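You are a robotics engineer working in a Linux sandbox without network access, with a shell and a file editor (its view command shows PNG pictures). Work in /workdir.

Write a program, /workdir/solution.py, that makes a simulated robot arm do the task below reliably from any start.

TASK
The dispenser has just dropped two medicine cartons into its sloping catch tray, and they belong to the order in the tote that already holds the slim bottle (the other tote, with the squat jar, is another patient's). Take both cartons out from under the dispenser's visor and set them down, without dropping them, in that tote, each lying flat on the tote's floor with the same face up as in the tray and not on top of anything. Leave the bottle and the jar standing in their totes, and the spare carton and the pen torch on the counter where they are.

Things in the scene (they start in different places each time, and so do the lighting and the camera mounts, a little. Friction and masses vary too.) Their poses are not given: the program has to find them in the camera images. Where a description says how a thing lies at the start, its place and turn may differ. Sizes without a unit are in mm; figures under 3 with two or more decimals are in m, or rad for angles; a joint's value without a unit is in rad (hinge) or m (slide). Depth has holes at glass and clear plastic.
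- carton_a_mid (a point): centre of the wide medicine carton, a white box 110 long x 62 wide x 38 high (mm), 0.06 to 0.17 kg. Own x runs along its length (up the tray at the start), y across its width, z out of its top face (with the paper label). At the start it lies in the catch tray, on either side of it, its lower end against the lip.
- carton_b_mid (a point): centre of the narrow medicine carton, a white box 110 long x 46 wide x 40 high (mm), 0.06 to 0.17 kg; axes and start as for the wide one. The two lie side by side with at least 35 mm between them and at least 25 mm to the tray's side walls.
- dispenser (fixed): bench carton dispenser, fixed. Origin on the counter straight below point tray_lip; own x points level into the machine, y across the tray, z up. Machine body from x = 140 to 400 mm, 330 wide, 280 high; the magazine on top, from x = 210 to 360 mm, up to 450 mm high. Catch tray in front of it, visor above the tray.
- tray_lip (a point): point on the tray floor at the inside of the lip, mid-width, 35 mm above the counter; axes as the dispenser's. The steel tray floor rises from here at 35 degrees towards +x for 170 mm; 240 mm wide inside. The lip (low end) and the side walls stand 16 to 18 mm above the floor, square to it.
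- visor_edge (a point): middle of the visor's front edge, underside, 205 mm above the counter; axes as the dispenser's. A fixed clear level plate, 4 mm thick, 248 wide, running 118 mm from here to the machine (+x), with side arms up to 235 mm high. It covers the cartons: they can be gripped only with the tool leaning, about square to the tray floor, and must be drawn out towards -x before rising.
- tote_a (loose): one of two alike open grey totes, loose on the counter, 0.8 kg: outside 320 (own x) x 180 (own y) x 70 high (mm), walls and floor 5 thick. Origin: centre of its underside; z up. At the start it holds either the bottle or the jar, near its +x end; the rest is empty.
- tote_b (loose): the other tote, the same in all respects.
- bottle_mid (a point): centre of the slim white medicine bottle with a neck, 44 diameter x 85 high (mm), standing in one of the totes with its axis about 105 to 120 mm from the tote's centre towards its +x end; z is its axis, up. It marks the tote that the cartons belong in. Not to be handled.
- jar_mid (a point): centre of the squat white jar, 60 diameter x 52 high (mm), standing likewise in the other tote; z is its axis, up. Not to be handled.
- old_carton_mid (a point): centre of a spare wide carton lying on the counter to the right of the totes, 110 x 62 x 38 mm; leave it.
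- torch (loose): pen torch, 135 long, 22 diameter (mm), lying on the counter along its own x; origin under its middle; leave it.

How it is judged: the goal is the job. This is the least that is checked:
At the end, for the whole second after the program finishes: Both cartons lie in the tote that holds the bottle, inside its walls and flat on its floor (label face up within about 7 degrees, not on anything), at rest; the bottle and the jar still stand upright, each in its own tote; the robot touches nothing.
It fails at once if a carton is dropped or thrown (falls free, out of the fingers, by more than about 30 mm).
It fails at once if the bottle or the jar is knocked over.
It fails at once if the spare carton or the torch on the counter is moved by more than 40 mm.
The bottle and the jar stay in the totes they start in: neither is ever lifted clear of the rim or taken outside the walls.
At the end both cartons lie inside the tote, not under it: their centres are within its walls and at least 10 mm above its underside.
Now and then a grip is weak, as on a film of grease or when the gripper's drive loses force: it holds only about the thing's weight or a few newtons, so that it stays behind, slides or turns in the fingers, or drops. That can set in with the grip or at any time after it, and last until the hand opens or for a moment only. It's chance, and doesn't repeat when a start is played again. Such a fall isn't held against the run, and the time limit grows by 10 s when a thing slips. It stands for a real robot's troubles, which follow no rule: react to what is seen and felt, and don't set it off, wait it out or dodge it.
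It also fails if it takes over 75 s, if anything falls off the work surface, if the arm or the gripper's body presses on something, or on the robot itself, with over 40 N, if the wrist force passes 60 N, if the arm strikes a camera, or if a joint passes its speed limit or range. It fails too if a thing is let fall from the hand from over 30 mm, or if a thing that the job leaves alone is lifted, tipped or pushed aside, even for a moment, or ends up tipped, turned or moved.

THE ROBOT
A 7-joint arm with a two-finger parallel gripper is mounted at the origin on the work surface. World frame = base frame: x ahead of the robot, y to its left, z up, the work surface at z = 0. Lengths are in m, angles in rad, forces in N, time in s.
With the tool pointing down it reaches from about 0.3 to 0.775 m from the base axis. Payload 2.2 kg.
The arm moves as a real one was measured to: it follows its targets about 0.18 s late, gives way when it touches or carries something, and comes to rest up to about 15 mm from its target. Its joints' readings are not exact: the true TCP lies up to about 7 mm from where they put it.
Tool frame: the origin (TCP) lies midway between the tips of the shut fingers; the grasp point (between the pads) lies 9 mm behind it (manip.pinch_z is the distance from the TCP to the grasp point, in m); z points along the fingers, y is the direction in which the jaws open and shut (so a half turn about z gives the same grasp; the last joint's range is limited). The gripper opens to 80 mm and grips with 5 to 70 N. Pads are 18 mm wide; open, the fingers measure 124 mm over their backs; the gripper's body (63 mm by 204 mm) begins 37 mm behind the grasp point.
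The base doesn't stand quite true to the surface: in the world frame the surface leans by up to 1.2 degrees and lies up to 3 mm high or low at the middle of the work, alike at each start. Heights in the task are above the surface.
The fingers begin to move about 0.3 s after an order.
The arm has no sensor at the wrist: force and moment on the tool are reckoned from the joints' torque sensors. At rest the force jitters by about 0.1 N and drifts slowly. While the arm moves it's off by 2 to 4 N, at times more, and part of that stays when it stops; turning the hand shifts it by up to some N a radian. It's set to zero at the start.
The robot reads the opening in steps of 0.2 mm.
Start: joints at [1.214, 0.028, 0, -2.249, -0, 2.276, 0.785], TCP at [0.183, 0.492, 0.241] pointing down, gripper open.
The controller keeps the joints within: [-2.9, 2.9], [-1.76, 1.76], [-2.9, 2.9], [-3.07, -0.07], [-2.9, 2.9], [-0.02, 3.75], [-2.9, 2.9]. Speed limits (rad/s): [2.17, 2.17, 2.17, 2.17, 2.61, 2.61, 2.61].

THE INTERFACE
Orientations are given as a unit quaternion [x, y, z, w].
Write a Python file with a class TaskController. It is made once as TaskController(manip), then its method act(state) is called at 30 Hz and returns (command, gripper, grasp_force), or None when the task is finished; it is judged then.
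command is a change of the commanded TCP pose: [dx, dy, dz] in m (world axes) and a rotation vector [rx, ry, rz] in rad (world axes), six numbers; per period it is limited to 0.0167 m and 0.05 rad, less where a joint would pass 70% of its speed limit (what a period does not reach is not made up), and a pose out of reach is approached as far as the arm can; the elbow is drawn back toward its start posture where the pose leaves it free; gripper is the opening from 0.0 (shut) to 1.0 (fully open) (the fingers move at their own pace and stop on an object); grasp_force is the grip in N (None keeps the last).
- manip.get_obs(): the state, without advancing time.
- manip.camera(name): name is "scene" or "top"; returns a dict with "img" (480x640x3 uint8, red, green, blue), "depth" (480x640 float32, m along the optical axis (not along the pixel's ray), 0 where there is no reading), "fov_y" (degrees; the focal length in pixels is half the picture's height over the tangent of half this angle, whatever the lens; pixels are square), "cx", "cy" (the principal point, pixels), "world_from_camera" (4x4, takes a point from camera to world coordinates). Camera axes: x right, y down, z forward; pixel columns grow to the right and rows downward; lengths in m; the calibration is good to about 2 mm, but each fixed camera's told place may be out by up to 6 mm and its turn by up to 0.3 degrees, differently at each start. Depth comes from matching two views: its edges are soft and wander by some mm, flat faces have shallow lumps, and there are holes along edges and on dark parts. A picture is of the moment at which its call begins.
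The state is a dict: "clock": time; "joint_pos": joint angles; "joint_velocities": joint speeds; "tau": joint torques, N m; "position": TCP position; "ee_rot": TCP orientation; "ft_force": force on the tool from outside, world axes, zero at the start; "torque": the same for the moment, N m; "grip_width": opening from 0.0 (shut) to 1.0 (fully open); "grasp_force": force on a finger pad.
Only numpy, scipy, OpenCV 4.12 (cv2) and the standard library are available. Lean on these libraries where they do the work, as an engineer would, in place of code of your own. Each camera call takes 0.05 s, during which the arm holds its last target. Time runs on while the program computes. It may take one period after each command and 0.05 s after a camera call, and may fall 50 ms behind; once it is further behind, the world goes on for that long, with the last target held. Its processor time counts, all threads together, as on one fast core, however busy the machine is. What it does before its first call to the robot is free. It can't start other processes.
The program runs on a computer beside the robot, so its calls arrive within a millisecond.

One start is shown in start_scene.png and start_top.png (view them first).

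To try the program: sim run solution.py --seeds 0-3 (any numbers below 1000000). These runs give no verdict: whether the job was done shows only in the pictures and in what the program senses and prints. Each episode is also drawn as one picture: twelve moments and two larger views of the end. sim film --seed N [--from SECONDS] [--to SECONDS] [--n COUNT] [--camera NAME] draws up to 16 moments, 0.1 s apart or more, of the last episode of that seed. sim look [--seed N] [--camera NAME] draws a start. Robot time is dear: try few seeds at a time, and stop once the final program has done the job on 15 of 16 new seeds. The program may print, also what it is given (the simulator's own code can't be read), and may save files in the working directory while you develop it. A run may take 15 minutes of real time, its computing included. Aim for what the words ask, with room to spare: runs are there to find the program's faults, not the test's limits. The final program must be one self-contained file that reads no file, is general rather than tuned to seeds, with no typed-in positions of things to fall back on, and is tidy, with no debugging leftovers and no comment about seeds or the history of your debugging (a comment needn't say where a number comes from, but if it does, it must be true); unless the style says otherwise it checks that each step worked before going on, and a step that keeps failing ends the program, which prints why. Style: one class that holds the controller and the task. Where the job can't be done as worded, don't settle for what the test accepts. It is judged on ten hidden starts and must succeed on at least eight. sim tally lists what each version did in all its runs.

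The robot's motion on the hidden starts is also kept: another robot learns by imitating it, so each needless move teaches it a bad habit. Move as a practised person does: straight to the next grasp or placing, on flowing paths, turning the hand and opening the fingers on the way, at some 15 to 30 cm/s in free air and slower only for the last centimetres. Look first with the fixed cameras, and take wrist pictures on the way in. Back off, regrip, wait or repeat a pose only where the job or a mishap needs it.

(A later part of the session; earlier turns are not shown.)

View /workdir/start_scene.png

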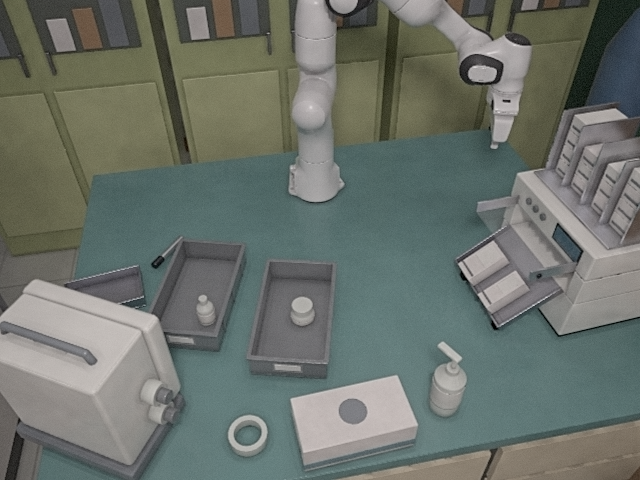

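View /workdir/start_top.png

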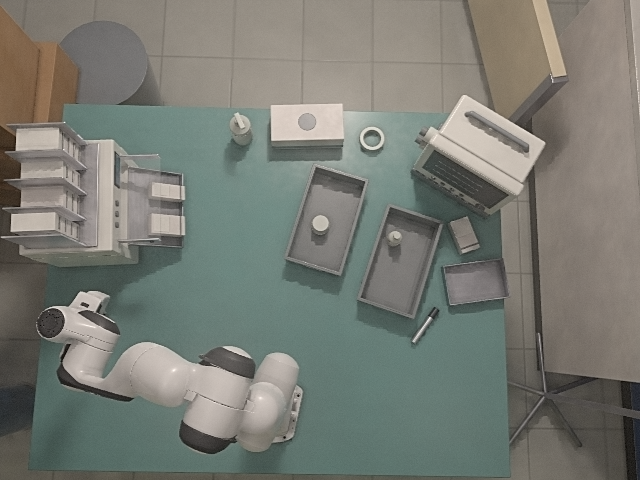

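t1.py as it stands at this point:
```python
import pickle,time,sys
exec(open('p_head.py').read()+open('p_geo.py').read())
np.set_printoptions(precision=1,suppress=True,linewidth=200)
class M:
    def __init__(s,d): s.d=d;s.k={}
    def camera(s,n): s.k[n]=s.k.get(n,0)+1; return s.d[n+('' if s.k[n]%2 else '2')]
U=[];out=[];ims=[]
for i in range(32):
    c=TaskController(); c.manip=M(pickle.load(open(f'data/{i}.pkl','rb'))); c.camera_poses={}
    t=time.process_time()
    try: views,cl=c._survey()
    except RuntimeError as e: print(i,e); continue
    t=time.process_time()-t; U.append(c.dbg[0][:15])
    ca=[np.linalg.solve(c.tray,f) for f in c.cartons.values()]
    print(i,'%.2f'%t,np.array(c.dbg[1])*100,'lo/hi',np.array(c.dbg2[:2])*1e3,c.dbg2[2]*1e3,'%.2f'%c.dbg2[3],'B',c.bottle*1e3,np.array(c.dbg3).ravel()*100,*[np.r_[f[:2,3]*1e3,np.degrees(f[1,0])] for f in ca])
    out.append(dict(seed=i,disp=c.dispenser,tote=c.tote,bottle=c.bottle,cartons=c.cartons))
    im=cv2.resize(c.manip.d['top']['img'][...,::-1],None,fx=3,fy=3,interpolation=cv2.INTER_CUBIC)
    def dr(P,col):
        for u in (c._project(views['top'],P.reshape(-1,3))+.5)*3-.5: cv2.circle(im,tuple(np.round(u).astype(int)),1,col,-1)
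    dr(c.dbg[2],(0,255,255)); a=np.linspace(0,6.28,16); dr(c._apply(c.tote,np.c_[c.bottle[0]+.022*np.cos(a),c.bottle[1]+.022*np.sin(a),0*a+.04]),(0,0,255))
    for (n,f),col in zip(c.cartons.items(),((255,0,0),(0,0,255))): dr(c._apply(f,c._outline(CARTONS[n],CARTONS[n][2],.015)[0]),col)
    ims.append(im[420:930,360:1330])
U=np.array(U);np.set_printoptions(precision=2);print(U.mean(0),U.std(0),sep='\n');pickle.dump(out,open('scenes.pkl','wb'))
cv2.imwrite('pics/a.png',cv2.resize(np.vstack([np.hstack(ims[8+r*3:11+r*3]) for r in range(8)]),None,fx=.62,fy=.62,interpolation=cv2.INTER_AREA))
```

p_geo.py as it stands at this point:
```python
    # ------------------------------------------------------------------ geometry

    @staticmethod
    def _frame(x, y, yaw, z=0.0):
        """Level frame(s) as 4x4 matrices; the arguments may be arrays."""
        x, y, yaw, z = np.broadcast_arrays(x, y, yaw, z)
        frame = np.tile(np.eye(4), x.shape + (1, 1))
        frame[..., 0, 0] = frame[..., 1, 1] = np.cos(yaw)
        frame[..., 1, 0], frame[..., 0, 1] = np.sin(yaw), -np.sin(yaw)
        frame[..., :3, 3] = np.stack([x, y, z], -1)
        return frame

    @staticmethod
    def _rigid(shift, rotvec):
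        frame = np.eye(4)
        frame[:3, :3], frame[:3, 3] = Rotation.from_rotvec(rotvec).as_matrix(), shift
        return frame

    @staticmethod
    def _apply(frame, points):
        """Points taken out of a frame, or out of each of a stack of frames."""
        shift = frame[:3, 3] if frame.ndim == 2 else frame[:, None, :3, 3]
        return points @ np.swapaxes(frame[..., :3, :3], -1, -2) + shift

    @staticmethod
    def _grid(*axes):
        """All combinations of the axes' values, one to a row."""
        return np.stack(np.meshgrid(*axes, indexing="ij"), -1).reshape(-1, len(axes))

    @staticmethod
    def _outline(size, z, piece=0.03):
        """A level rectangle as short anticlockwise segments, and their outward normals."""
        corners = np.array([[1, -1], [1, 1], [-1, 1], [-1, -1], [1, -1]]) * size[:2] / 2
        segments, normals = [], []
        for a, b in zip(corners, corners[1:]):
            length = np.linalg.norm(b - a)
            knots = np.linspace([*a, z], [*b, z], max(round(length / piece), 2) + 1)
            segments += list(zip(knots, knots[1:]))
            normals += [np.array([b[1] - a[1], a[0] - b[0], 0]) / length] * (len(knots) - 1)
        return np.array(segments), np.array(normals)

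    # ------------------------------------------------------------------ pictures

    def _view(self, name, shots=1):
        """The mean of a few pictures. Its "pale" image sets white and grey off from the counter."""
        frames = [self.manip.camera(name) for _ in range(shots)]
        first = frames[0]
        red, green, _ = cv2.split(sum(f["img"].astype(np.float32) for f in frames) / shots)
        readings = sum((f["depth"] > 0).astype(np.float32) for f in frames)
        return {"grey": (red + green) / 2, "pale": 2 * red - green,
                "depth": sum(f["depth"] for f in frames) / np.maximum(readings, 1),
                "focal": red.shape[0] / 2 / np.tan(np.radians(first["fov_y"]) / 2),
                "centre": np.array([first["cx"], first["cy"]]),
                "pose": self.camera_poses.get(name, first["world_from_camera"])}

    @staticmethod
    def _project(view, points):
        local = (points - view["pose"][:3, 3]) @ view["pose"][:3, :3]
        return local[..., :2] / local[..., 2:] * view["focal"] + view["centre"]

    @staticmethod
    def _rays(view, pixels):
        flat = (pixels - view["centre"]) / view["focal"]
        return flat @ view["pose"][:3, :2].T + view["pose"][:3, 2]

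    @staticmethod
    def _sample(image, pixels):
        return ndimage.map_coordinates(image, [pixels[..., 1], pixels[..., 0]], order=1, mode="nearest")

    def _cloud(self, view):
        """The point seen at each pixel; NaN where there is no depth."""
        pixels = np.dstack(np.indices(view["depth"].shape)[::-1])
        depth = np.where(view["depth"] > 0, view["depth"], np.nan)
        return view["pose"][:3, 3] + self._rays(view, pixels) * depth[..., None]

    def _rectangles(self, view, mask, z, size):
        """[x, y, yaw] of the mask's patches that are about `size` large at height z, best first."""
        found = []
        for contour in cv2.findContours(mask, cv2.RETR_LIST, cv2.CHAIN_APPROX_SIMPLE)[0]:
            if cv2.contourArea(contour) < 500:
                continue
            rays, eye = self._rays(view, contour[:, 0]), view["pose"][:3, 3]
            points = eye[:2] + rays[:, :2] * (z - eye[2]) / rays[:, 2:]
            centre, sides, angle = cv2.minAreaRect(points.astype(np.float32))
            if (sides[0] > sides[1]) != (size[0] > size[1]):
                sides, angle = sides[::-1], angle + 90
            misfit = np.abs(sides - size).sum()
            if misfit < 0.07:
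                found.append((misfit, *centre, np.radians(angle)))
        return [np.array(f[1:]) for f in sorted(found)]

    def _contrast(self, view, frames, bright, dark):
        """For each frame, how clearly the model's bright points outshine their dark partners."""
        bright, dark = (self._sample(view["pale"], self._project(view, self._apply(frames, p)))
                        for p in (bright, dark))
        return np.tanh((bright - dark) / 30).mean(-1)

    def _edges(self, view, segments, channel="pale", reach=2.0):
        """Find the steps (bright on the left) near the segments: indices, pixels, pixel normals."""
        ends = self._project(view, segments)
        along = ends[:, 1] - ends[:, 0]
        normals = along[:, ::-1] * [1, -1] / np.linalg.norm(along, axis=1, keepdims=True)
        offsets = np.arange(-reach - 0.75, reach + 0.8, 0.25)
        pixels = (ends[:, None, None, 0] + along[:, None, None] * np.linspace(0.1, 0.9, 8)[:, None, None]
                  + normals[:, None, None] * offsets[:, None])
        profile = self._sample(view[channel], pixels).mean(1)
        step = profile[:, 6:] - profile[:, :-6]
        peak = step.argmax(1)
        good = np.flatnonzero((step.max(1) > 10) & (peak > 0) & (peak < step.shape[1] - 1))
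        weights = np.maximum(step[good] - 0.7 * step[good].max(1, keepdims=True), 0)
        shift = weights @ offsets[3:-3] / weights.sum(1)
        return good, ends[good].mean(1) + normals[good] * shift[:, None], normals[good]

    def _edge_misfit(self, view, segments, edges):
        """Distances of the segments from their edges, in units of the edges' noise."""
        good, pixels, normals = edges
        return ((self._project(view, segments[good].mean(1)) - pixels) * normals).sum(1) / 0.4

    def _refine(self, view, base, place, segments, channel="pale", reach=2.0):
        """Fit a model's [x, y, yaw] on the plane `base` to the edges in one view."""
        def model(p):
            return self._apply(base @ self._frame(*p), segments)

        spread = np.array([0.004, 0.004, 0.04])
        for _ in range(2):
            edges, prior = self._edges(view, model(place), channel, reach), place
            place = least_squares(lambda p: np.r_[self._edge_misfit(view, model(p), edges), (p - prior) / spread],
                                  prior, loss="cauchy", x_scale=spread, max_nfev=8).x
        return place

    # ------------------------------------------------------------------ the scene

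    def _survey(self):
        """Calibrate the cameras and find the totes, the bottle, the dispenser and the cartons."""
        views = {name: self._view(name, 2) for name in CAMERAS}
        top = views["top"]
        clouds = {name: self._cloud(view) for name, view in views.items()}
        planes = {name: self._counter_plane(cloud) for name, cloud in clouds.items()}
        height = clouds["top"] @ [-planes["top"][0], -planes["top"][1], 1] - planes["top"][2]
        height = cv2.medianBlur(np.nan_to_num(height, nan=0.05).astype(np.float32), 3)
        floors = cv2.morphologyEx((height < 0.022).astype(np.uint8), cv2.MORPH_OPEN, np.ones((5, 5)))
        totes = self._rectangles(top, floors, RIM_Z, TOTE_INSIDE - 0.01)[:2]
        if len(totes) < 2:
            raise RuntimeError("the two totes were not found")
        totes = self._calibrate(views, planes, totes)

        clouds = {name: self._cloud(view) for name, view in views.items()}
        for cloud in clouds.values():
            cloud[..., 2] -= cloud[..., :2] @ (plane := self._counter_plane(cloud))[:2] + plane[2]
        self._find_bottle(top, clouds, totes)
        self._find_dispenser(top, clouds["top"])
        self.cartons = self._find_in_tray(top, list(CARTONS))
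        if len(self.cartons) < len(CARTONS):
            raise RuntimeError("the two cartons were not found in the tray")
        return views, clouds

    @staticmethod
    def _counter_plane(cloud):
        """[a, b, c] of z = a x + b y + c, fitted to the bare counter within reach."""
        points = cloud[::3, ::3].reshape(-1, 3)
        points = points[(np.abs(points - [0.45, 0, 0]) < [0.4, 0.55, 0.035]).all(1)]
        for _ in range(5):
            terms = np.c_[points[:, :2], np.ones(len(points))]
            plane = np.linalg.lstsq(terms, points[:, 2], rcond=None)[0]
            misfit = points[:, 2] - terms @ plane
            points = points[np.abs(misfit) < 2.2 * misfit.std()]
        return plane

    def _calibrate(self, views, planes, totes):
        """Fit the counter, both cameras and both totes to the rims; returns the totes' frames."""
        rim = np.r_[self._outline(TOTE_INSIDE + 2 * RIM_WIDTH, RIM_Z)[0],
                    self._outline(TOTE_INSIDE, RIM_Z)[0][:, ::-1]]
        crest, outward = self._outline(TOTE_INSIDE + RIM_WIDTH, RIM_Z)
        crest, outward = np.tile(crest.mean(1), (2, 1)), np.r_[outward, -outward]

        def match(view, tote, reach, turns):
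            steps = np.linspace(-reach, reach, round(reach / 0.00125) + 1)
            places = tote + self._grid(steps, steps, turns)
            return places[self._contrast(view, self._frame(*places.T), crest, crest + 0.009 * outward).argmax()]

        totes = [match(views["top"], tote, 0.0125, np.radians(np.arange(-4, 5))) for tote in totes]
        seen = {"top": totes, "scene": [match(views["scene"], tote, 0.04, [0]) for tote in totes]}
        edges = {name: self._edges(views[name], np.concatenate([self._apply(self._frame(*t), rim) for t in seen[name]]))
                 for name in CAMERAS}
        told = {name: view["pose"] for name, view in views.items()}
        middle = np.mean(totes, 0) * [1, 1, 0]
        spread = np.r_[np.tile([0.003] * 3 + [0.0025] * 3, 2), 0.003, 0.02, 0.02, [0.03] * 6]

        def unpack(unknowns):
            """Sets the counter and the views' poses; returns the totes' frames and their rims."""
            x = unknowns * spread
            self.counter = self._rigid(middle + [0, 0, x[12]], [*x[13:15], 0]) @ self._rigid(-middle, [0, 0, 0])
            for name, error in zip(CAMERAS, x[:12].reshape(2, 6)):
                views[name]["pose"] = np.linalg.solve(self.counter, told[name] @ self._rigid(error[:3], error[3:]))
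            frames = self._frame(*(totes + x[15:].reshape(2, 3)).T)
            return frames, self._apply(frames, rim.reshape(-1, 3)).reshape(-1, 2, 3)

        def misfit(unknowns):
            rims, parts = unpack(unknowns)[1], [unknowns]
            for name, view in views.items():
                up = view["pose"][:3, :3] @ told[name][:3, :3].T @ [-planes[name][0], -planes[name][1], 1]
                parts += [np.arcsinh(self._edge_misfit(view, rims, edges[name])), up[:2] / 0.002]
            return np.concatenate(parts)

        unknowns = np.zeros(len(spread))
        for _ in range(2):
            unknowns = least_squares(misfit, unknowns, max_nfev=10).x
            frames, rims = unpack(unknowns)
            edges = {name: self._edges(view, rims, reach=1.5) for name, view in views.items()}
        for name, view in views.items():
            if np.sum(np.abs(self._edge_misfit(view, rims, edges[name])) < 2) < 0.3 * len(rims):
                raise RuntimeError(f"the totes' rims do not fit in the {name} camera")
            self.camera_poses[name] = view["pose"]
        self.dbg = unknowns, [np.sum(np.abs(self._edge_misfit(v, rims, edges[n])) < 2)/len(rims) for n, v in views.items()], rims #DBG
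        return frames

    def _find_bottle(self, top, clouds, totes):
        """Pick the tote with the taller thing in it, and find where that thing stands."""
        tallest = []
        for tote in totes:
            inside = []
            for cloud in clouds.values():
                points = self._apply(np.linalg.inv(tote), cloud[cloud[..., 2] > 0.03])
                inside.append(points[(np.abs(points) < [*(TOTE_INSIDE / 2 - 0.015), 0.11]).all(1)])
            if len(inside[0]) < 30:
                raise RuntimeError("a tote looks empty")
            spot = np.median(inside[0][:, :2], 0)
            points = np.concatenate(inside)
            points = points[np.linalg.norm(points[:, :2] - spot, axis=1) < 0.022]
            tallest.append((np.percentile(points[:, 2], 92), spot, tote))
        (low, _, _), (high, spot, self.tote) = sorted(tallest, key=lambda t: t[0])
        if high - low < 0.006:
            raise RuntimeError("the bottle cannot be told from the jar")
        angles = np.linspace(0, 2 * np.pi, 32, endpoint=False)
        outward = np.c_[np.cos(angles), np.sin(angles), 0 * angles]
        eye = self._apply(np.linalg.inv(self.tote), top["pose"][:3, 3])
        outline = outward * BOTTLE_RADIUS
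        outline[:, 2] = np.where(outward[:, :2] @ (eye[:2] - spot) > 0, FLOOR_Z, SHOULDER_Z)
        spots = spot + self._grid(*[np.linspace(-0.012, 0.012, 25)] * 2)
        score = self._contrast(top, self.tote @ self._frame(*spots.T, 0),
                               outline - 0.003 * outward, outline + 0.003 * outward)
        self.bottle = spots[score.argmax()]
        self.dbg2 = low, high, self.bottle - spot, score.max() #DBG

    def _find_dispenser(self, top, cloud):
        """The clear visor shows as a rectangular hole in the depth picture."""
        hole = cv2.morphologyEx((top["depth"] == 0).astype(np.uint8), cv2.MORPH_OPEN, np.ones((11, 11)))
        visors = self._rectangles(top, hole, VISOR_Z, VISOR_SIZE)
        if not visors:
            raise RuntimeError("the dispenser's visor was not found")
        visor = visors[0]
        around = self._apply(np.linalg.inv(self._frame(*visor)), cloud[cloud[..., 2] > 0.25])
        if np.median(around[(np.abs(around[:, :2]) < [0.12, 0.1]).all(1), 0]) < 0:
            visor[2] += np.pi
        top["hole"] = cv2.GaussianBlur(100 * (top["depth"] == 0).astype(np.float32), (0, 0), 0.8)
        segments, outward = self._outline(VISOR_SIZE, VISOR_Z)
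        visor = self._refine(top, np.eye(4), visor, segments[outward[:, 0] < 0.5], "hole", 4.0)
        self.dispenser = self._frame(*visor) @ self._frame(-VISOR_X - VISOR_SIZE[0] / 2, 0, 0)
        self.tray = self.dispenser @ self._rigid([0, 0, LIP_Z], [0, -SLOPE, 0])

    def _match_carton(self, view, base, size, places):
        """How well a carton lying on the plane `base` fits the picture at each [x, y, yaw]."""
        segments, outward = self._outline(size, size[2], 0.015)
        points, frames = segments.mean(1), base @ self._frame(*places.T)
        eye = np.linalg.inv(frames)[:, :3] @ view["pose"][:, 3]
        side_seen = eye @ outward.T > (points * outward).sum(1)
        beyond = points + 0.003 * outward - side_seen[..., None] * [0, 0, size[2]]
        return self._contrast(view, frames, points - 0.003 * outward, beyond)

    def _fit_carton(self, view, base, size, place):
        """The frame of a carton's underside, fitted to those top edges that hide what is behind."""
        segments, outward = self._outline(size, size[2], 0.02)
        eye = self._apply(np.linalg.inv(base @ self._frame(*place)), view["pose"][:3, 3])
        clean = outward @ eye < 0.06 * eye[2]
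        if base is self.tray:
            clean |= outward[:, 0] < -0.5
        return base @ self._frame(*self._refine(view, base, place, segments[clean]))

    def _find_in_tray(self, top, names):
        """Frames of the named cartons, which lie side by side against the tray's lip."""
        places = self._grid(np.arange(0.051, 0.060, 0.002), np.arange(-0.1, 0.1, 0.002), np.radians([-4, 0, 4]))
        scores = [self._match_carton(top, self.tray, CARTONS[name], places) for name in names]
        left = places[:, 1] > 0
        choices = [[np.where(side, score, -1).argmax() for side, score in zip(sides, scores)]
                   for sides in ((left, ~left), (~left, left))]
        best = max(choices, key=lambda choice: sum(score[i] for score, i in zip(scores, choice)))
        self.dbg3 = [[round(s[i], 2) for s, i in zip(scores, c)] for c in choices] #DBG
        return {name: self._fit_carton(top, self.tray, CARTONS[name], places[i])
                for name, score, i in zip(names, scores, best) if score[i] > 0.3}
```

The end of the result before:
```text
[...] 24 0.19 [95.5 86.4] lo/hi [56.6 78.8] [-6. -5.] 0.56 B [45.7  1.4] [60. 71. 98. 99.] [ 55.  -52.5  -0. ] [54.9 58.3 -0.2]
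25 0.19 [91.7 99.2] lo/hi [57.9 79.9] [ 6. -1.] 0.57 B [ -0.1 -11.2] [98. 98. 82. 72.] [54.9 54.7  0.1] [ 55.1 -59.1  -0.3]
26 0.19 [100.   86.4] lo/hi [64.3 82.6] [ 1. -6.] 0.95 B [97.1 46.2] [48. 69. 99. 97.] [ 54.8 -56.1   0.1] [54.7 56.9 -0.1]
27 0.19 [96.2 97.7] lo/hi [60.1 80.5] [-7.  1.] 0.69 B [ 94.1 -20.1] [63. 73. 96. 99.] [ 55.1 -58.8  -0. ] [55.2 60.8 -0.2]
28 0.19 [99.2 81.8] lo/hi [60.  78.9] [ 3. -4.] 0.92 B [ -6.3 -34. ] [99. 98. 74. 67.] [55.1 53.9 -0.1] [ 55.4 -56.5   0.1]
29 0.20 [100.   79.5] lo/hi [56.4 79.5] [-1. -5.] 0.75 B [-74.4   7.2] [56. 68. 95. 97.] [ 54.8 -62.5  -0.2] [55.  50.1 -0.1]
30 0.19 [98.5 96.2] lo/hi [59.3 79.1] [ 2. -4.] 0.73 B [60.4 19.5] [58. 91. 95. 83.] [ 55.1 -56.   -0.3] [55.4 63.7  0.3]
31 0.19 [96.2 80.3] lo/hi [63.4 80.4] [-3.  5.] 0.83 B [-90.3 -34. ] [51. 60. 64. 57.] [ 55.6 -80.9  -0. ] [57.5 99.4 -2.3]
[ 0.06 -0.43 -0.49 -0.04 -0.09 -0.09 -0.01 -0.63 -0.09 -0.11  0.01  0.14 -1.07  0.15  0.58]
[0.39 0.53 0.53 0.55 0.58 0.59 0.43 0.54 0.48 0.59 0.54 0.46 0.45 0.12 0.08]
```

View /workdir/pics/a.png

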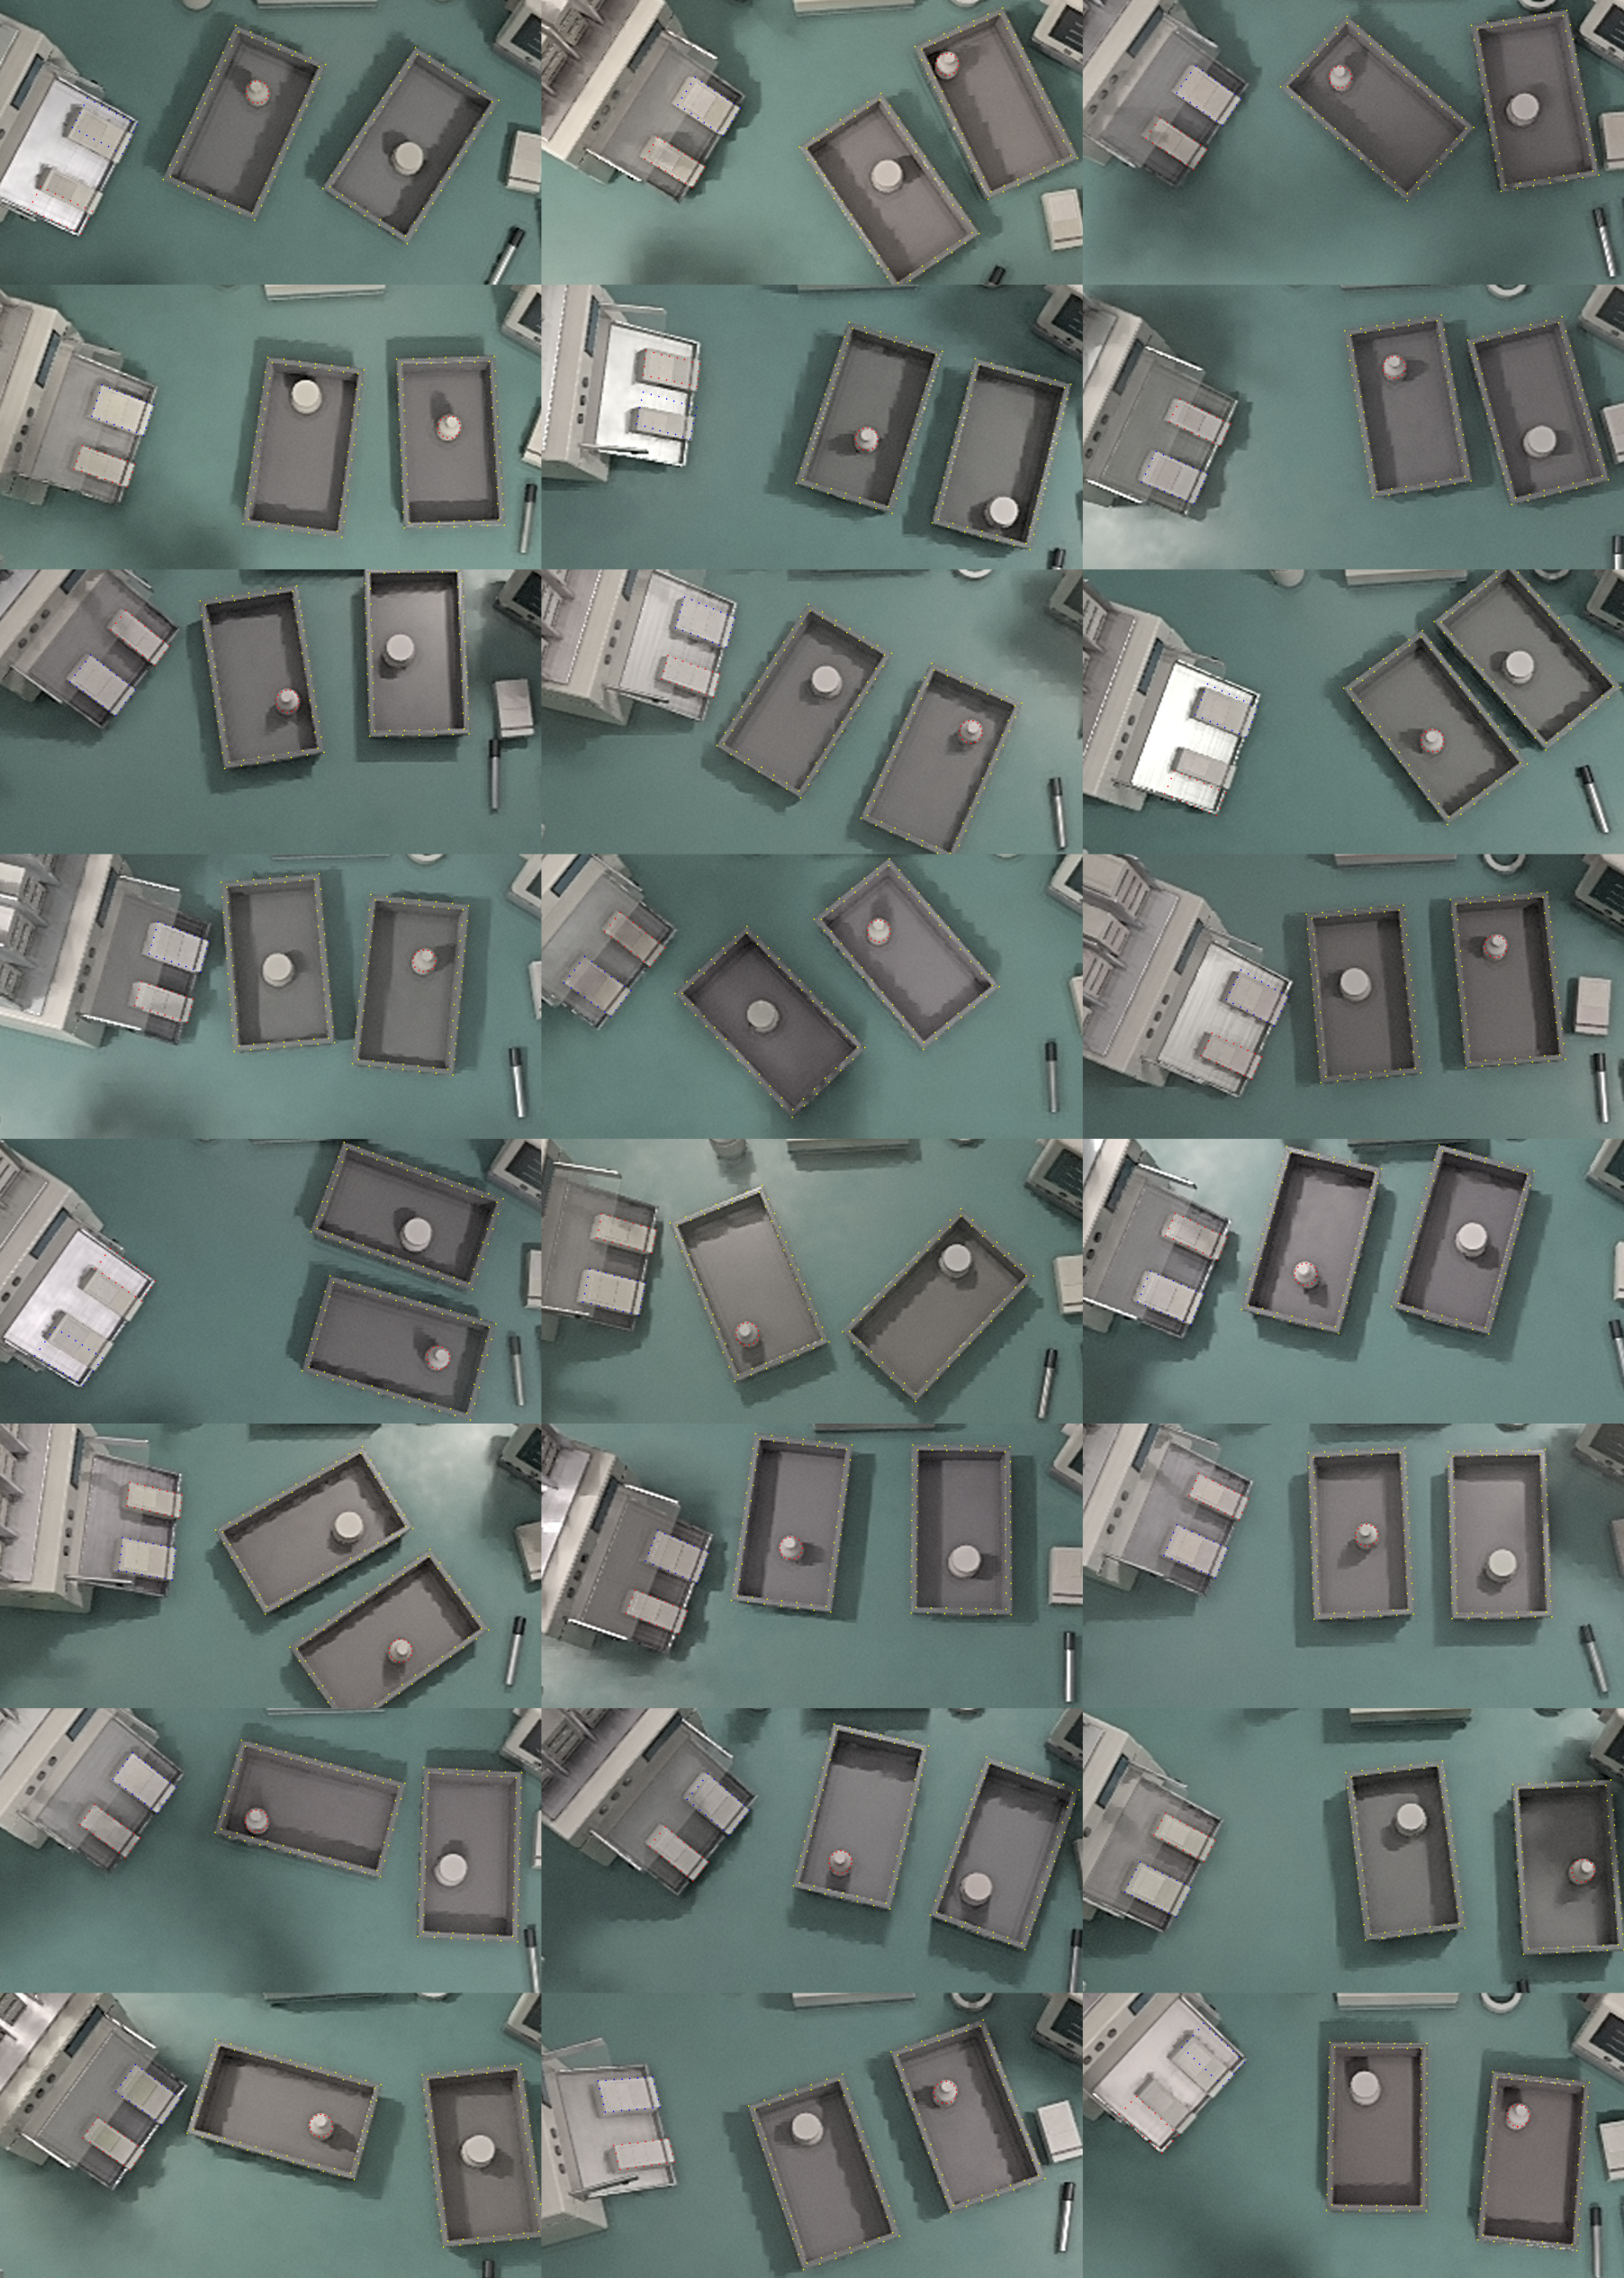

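```bash
cd /workdir; cat > t2.py <<'E'
exec(open('t1.py').read().split('U=[]')[0])
ims=[]
for i in (8,12,15,16,19,20,30,31):
    c=TaskController(); c.manip=M(pickle.load(open(f'data/{i}.pkl','rb'))); c.camera_poses={}
    views,cl=c._survey()
    U,Y=np.mgrid[140:-30:-.6,140:-140:-.6]/1000
    P=c._apply(c.tray,np.stack([U,Y,0*U+.039],-1)); col=[]
    for n in CAMERAS:
        uv=c._project(views[n],P).astype(np.float32)
        col.append(cv2.remap(c.manip.d[n]['img'][...,::-1],uv,None,cv2.INTER_CUBIC))
        if n=='top':
            h=c._apply(np.linalg.inv(c.tray),cl[n])[...,2].astype(np.float32)
            col.append(cv2.applyColorMap((np.clip(np.nan_to_num(cv2.remap(h,uv,None,cv2.INTER_LINEAR))/.06+.15,0,1)*255).astype(np.uint8),cv2.COLORMAP_TURBO)[90:])
    ims.append(np.vstack(col))
cv2.imwrite('pics/a.png',np.vstack([np.hstack(ims[:4]),np.hstack(ims[4:])]))
E
python3 t2.py
```

View /workdir/pics/a.png

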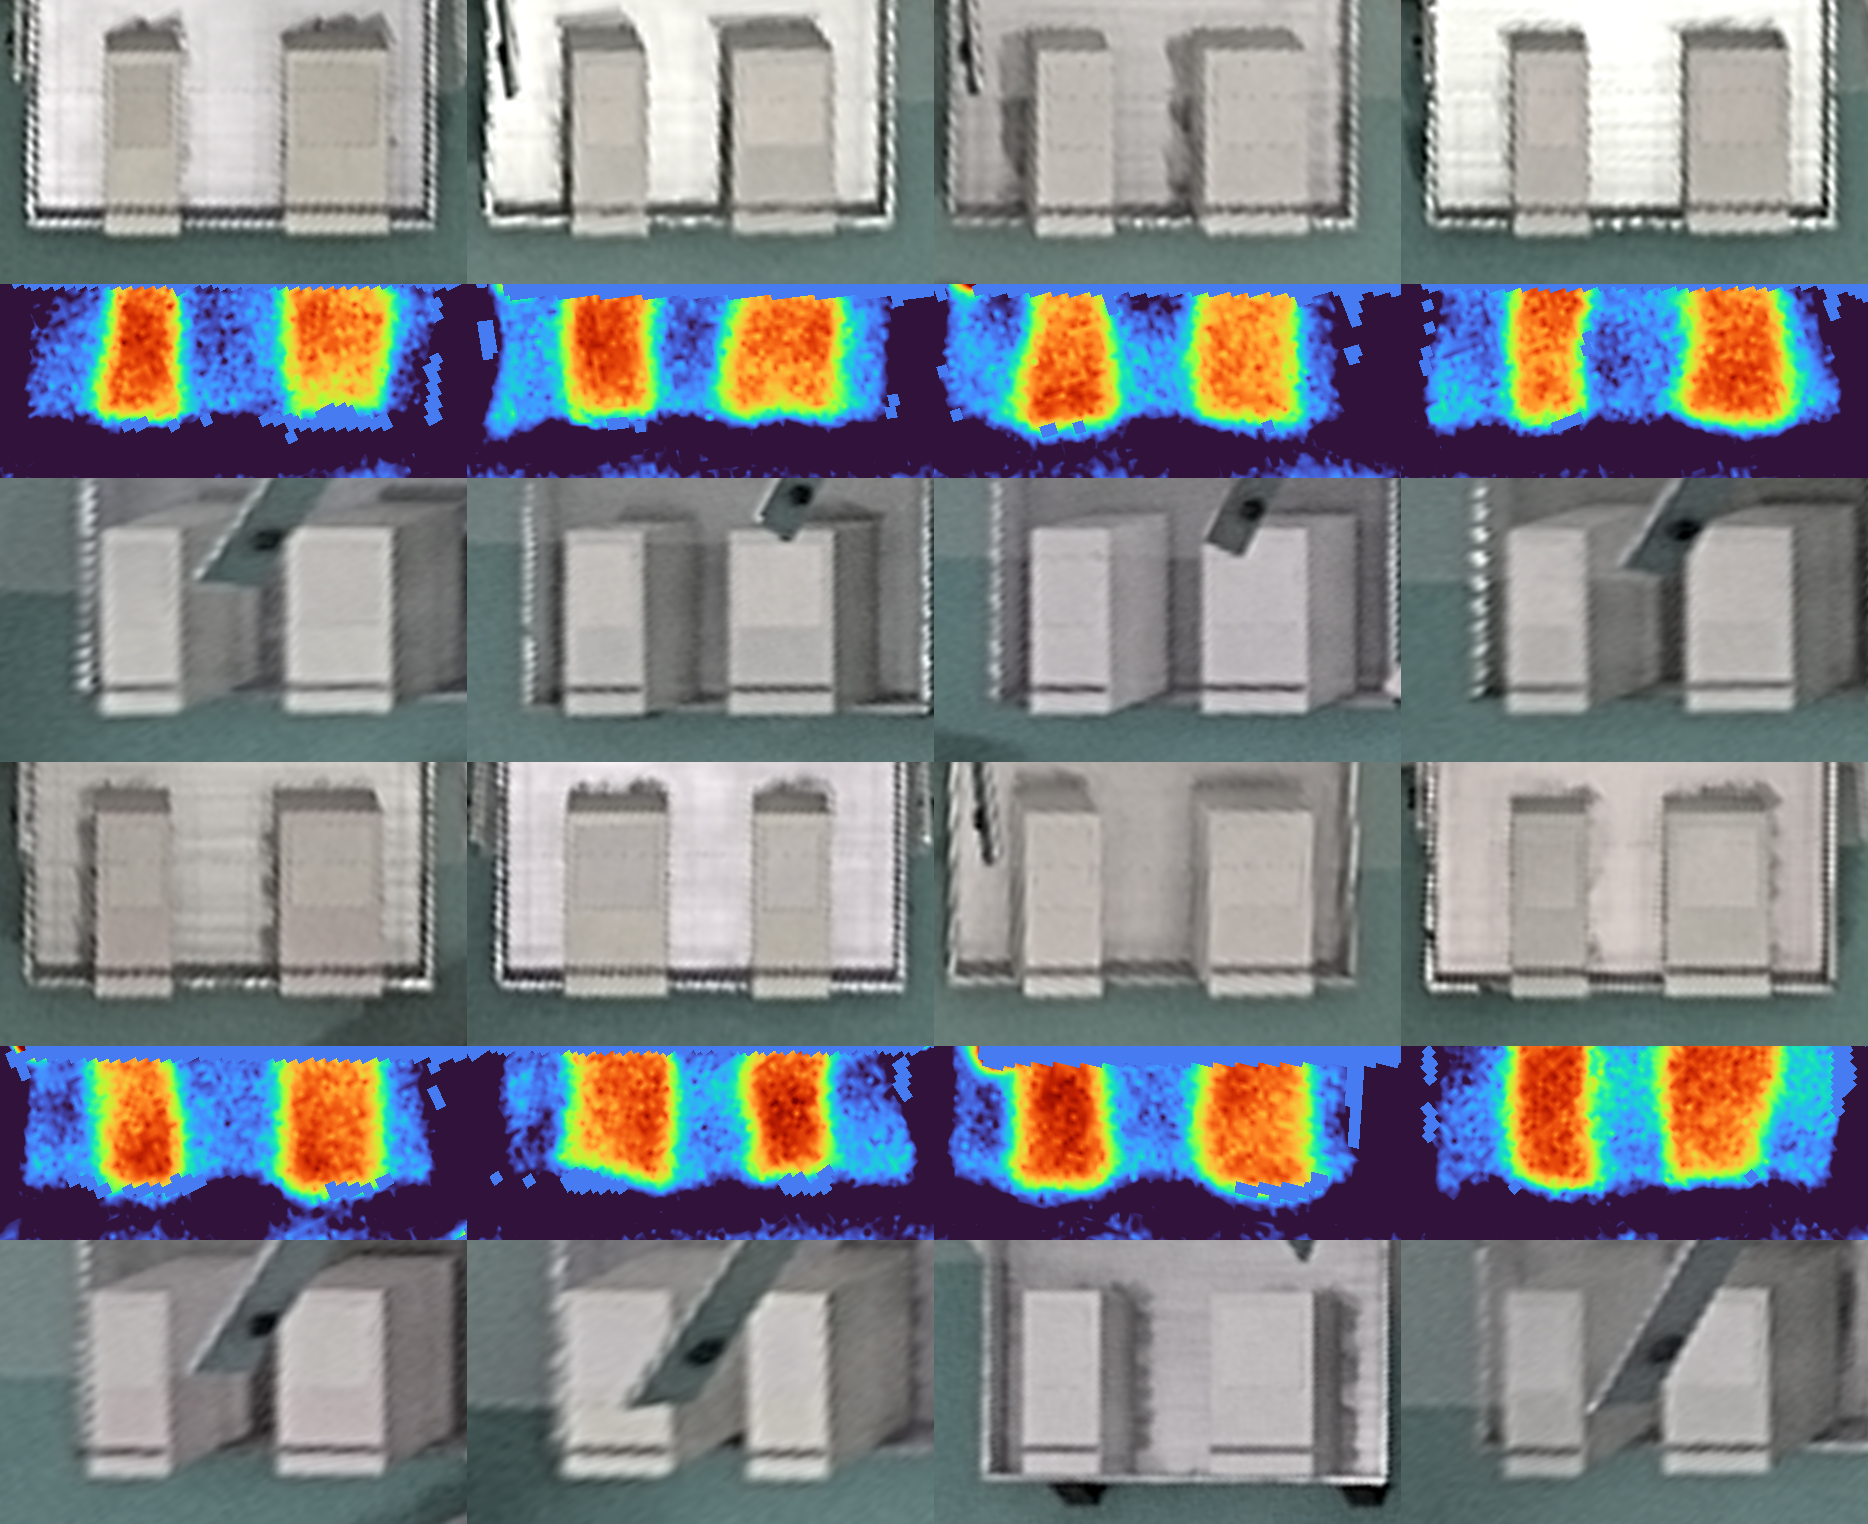

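```bash
cd /workdir; python3 - <<'E'
s=open('p_geo.py').read()
s=s[:s.index('    def _match_carton')]+'''    def _match_carton(self, views, frames, size):
        """For each frame of its underside, how well a carton's top face fits the pictures (0 to 1)."""
        segments, outward = self._outline(size, size[2], 0.014)
        edge = segments.mean(1)

        def across(view, gap):
            return [self._apply(frames, edge + side * gap * outward) for side in (-1, 1)]

        score = 0
        for view in views.values():
            inner, outer = (self._sample(view["pale"], self._project(view, p)) for p in across(view, 0.0025))
            score += np.tanh(np.abs(inner - outer) / 25).mean(-1)
        inner, outer = (np.clip(self._behind(views["top"], p), -0.04, 0.04) for p in across(views["top"], 0.008))
        return (score + np.nan_to_num(outer - np.abs(inner)).mean(-1) / 0.02) / 3

    def _behind(self, view, points):
        """How far behind each point the seen surface lies; NaN where there is no depth."""
        column, row = np.moveaxis(np.rint(self._project(view, points)).astype(int), -1, 0)
        rows, columns = view["depth"].shape
        depth = view["depth"][row.clip(0, rows - 1), column.clip(0, columns - 1)]
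        return np.where(depth > 0, depth, np.nan) - (points - view["pose"][:3, 3]) @ view["pose"][:3, 2]

    def _polish(self, views, frame, size):
        """The best fitting frame within a few millimetres and degrees of the given one."""
        steps = np.linspace(-0.002, 0.002, 5)
        frames = frame @ self._frame(*self._grid(steps, steps, np.radians(np.arange(-3, 4))).T)
        return frames[self._match_carton(views, frames, size).argmax()]

    def _find_in_tray(self, views):
        """Frames of the two cartons, which lie side by side against the tray's lip."""
        places = self._grid([0.055], np.arange(-0.1, 0.1, 0.002), np.radians([-6, -3, 0, 3, 6]))
        frames, left = self.tray @ self._frame(*places.T), places[:, 1] > 0
        scores = [self._match_carton(views, frames, size) for size in CARTONS.values()]
        choices = [[np.where(side, score, -1).argmax() for side, score in zip(sides, scores)]
                   for sides in ((left, ~left), (~left, left))]
        best = max(choices, key=lambda choice: sum(score[i] for score, i in zip(scores, choice)))
        self.dbg3 = [[round(s[i], 2) for s, i in zip(scores, c)] for c in choices] #DBG
        if min(score[i] for score, i in zip(scores, best)) < 0.3:
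            raise RuntimeError("the two cartons were not found in the tray")
        return {name: self._polish(views, frames[i], size) for (name, size), i in zip(CARTONS.items(), best)}
'''
a=s.index('        clouds = {name: self._cloud(view) for name, view in views.items()}\n        for cloud in');b=s.index('    @staticmethod\n    def _counter_plane')
s=s[:a]+'''        for name, view in views.items():
            eye = view["pose"][2, 3]
            self.depth_scales[name] = eye / (eye - self._counter_plane(self._cloud(view)) @ [0.45, 0, 1])
            view["depth"] *= self.depth_scales[name]
        clouds = {name: self._cloud(view) for name, view in views.items()}
        self._find_bottle(top, clouds, totes)
        self._find_dispenser(top, clouds["top"])
        self.cartons = self._find_in_tray(views)
        return views, clouds

'''+s[b:]
s=s.replace('''/ np.maximum(readings, 1),''','''/ np.maximum(readings, 1) * self.depth_scales.get(name, 1),''')
s=s.replace('def across(view, gap)','def across(gap)').replace('across(view, 0.0025)','across(0.0025)').replace('across(views["top"], 0.008)','across(0.008)')
open('p_geo.py','w').write(s)
E
sed -i 's/c.camera_poses={}/c.camera_poses={};c.depth_scales={}/' t1.py; OMP_NUM_THREADS=1 python3 t1.py | cut -c1-200
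```

```text
0 0.23 [91.7 88.6] lo/hi [55.9 78. ] [ 7. -5.] 0.83 B [ 88.1 -32.8] [53. 66. 91. 80.] [ 54. -56.  -2.] [53. 61. -1.]
1 0.21 [97.  82.6] lo/hi [59.5 81.7] [-3. -2.] 0.73 B [-63.7  43. ] [88. 97. 64. 59.] [56.  57.9 -1. ] [ 57. -54.  -1.]
2 0.21 [93.2 94.7] lo/hi [63.6 81.4] [ 6. -4.] 0.63 B [ 83.  -31.1] [91. 90. 65. 63.] [55. 63. -1.] [ 54. -56.  -0.]
3 0.18 [100.   94.7] lo/hi [57.  79.4] [ 1. -2.] 0.62 B [-78.2  22.9] [88. 82. 64. 66.] [55. 59.  1.] [ 56. -50.   1.]
4 0.20 [100.   87.1] lo/hi [58.6 78.2] [-5.  1.] 0.93 B [-113.5  -13.9] [65. 53. 82. 92.] [ 55. -48.   0.] [57. 58. -1.]
5 0.21 [87.9 87.9] lo/hi [58.5 79.6] [7. 0.] 0.84 B [-28.2 -13.1] [79. 98. 55. 56.] [57. 55. -2.] [ 54. -63.   1.]
6 0.20 [99.2 91.7] lo/hi [58.9 79.1] [-1.  2.] 0.87 B [-42.6  -9.5] [90. 83. 54. 59.] [55. 60.  0.] [ 56. -52.  -2.]
7 0.21 [91.7 84.1] lo/hi [59.  80.8] [ 6. -2.] 0.81 B [75. 25.] [54. 56. 79. 77.] [ 55. -53.  -2.] [57.1 60.1  1. ]
8 0.20 [93.9 94.7] lo/hi [60.2 81.7] [-3. -1.] 0.78 B [-66.4  -7.1] [67. 57. 81. 88.] [ 54. -62.  -2.] [57.  54.9 -2. ]
9 0.21 [96.2 90.2] lo/hi [59.8 77.6] [-2.  2.] 0.94 B [113.7  46.7] [60. 59. 85. 91.] [ 53. -60.   1.] [57. 65.  0.]
10 0.19 [98.5 91.7] lo/hi [60.5 80.4] [  0. -10.] 0.75 B [98.3 -0.9] [55. 61. 91. 88.] [ 55. -56.  -0.] [56. 54. -0.]
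11 0.19 [89.4 84.8] lo/hi [59.3 80.5] [ 3. -4.] 0.91 B [32.3 -4.5] [70. 67. 95. 95.] [ 54. -49.  -1.] [56. 64. -0.]
12 0.20 [91.7 78.8] lo/hi [58.  75.5] [-3.  4.] 0.75 B [39.4  6.3] [69. 59. 89. 91.] [ 55. -49.  -1.] [56. 55.  1.]
13 0.19 [99.2 93.9] lo/hi [57.1 78.5] [5. 2.] 0.69 B [85.  11.3] [92. 86. 61. 68.] [56. 63.  1.] [ 56. -50.   1.]
14 0.19 [96.2 96.2] lo/hi [56.3 78.7] [ 3. -6.] 0.84 B [-51.4 -42.5] [88. 88. 61. 63.] [53. 57.  0.] [ 53. -57.   0.]
15 0.20 [96.2 89.4] lo/hi [57.2 79.1] [-2.  2.] 0.49 B [-79.5  28.8] [70. 66. 86. 92.] [ 55. -52.  -1.] [55. 57. -1.]
16 0.19 [95.5 78.8] lo/hi [56.9 79.1] [ 0. -4.] 0.74 B [-16.6  17.7] [66. 67. 94. 89.] [ 57. -63.   0.] [57. 52.  1.]
17 0.19 [92.4 90.9] lo/hi [60.  79.1] [-2.  0.] 0.85 B [-53.4  23.3] [58. 62. 91. 88.] [ 55. -50.   1.] [57. 58. -0.]
18 0.19 [98.5 90.2] lo/hi [62. 76.] [ 1. -2.] 0.83 B [72.2  8.7] [85. 92. 67. 54.] [56. 57. -0.] [ 54. -57.   1.]
19 0.20 [87.9 70.5] lo/hi [57.6 79.7] [ 8. -2.] 0.70 B [71.9 12.4] [64. 68. 93. 84.] [ 56.  -58.1  -3. ] [55. 60.  1.]
20 0.20 [95.5 84.8] lo/hi [55.5 78.8] [-5. -6.] 0.81 B [-78.7  -5.2] [83. 85. 60. 59.] [55. 50.  0.] [ 57. -54.   2.]
21 0.18 [96.2 89.4] lo/hi [59.6 72.8] [ 2. -1.] 0.62 B [-86.5  41.4] [93. 92. 64. 66.] [56.  66.1  1. ] [ 56. -46.   0.]
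22 0.18 [96.2 71.2] lo/hi [59.2 79.5] [-5. -4.] 0.66 B [65.4  0.9] [81. 86. 62. 58.] [57. 65. -0.] [ 55. -59.  -1.]
23 0.18 [99.2 87.1] lo/hi [58.8 75.9] [-3. -4.] 0.79 B [-7.5 30.4] [91. 84. 67. 67.] [55. 67.  1.] [ 57. -49.   0.]
24 0.18 [95.5 86.4] lo/hi [57.1 78.8] [-4. -3.] 0.56 B [45.7  1.3] [63. 65. 91. 93.] [ 54. -52.   2.] [56. 59. -1.]
25 0.18 [91.7 99.2] lo/hi [58.2 79.8] [ 2. -2.] 0.57 B [ -0.7 -11.8] [82. 92. 74. 64.] [55. 56. -1.] [ 54. -59.   0.]
26 0.19 [100.   86.4] lo/hi [64.6 83. ] [ 0. -5.] 0.95 B [97.  46.2] [61. 63. 95. 94.] [ 55. -55.  -1.] [56. 58.  1.]
27 0.19 [96.2 97.7] lo/hi [60.1 80.2] [-6.  1.] 0.68 B [ 94.5 -20.3] [51. 47. 67. 74.] [ 56. -58.   0.] [57. 62.  1.]
28 0.20 [99.2 81.8] lo/hi [59.7 78.9] [ 2. -2.] 0.93 B [ -6.3 -33.1] [88. 88. 67. 61.] [54. 54.  0.] [ 54. -57.   0.]
29 0.20 [100.   79.5] lo/hi [56.9 79.7] [-2. -4.] 0.76 B [-74.4   7.1] [60. 56. 83. 89.] [ 57. -61.  -1.] [54. 51. -1.]
30 0.20 [98.5 96.2] lo/hi [59.  79.1] [ 2. -5.] 0.73 B [60.  18.8] [73. 59. 85. 94.] [ 53. -55.  -2.] [55. 63.  1.]
31 0.20 [96.2 80.3] lo/hi [63.5 79.6] [-2.  4.] 0.83 B [-89.9 -34.6] [69. 56. 79. 87.] [ 56.1 -48.9   3. ] [55. 51.  1.]
[ 0.06 -0.43 -0.49 -0.04 -0.09 -0.09 -0.01 -0.63 -0.09 -0.11  0.01  0.14 -1.07  0.15  0.58]
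[0.39 0.53 0.53 0.55 0.58 0.59 0.43 0.54 0.48 0.59 0.54 0.46 0.45 0.12 0.08]
```

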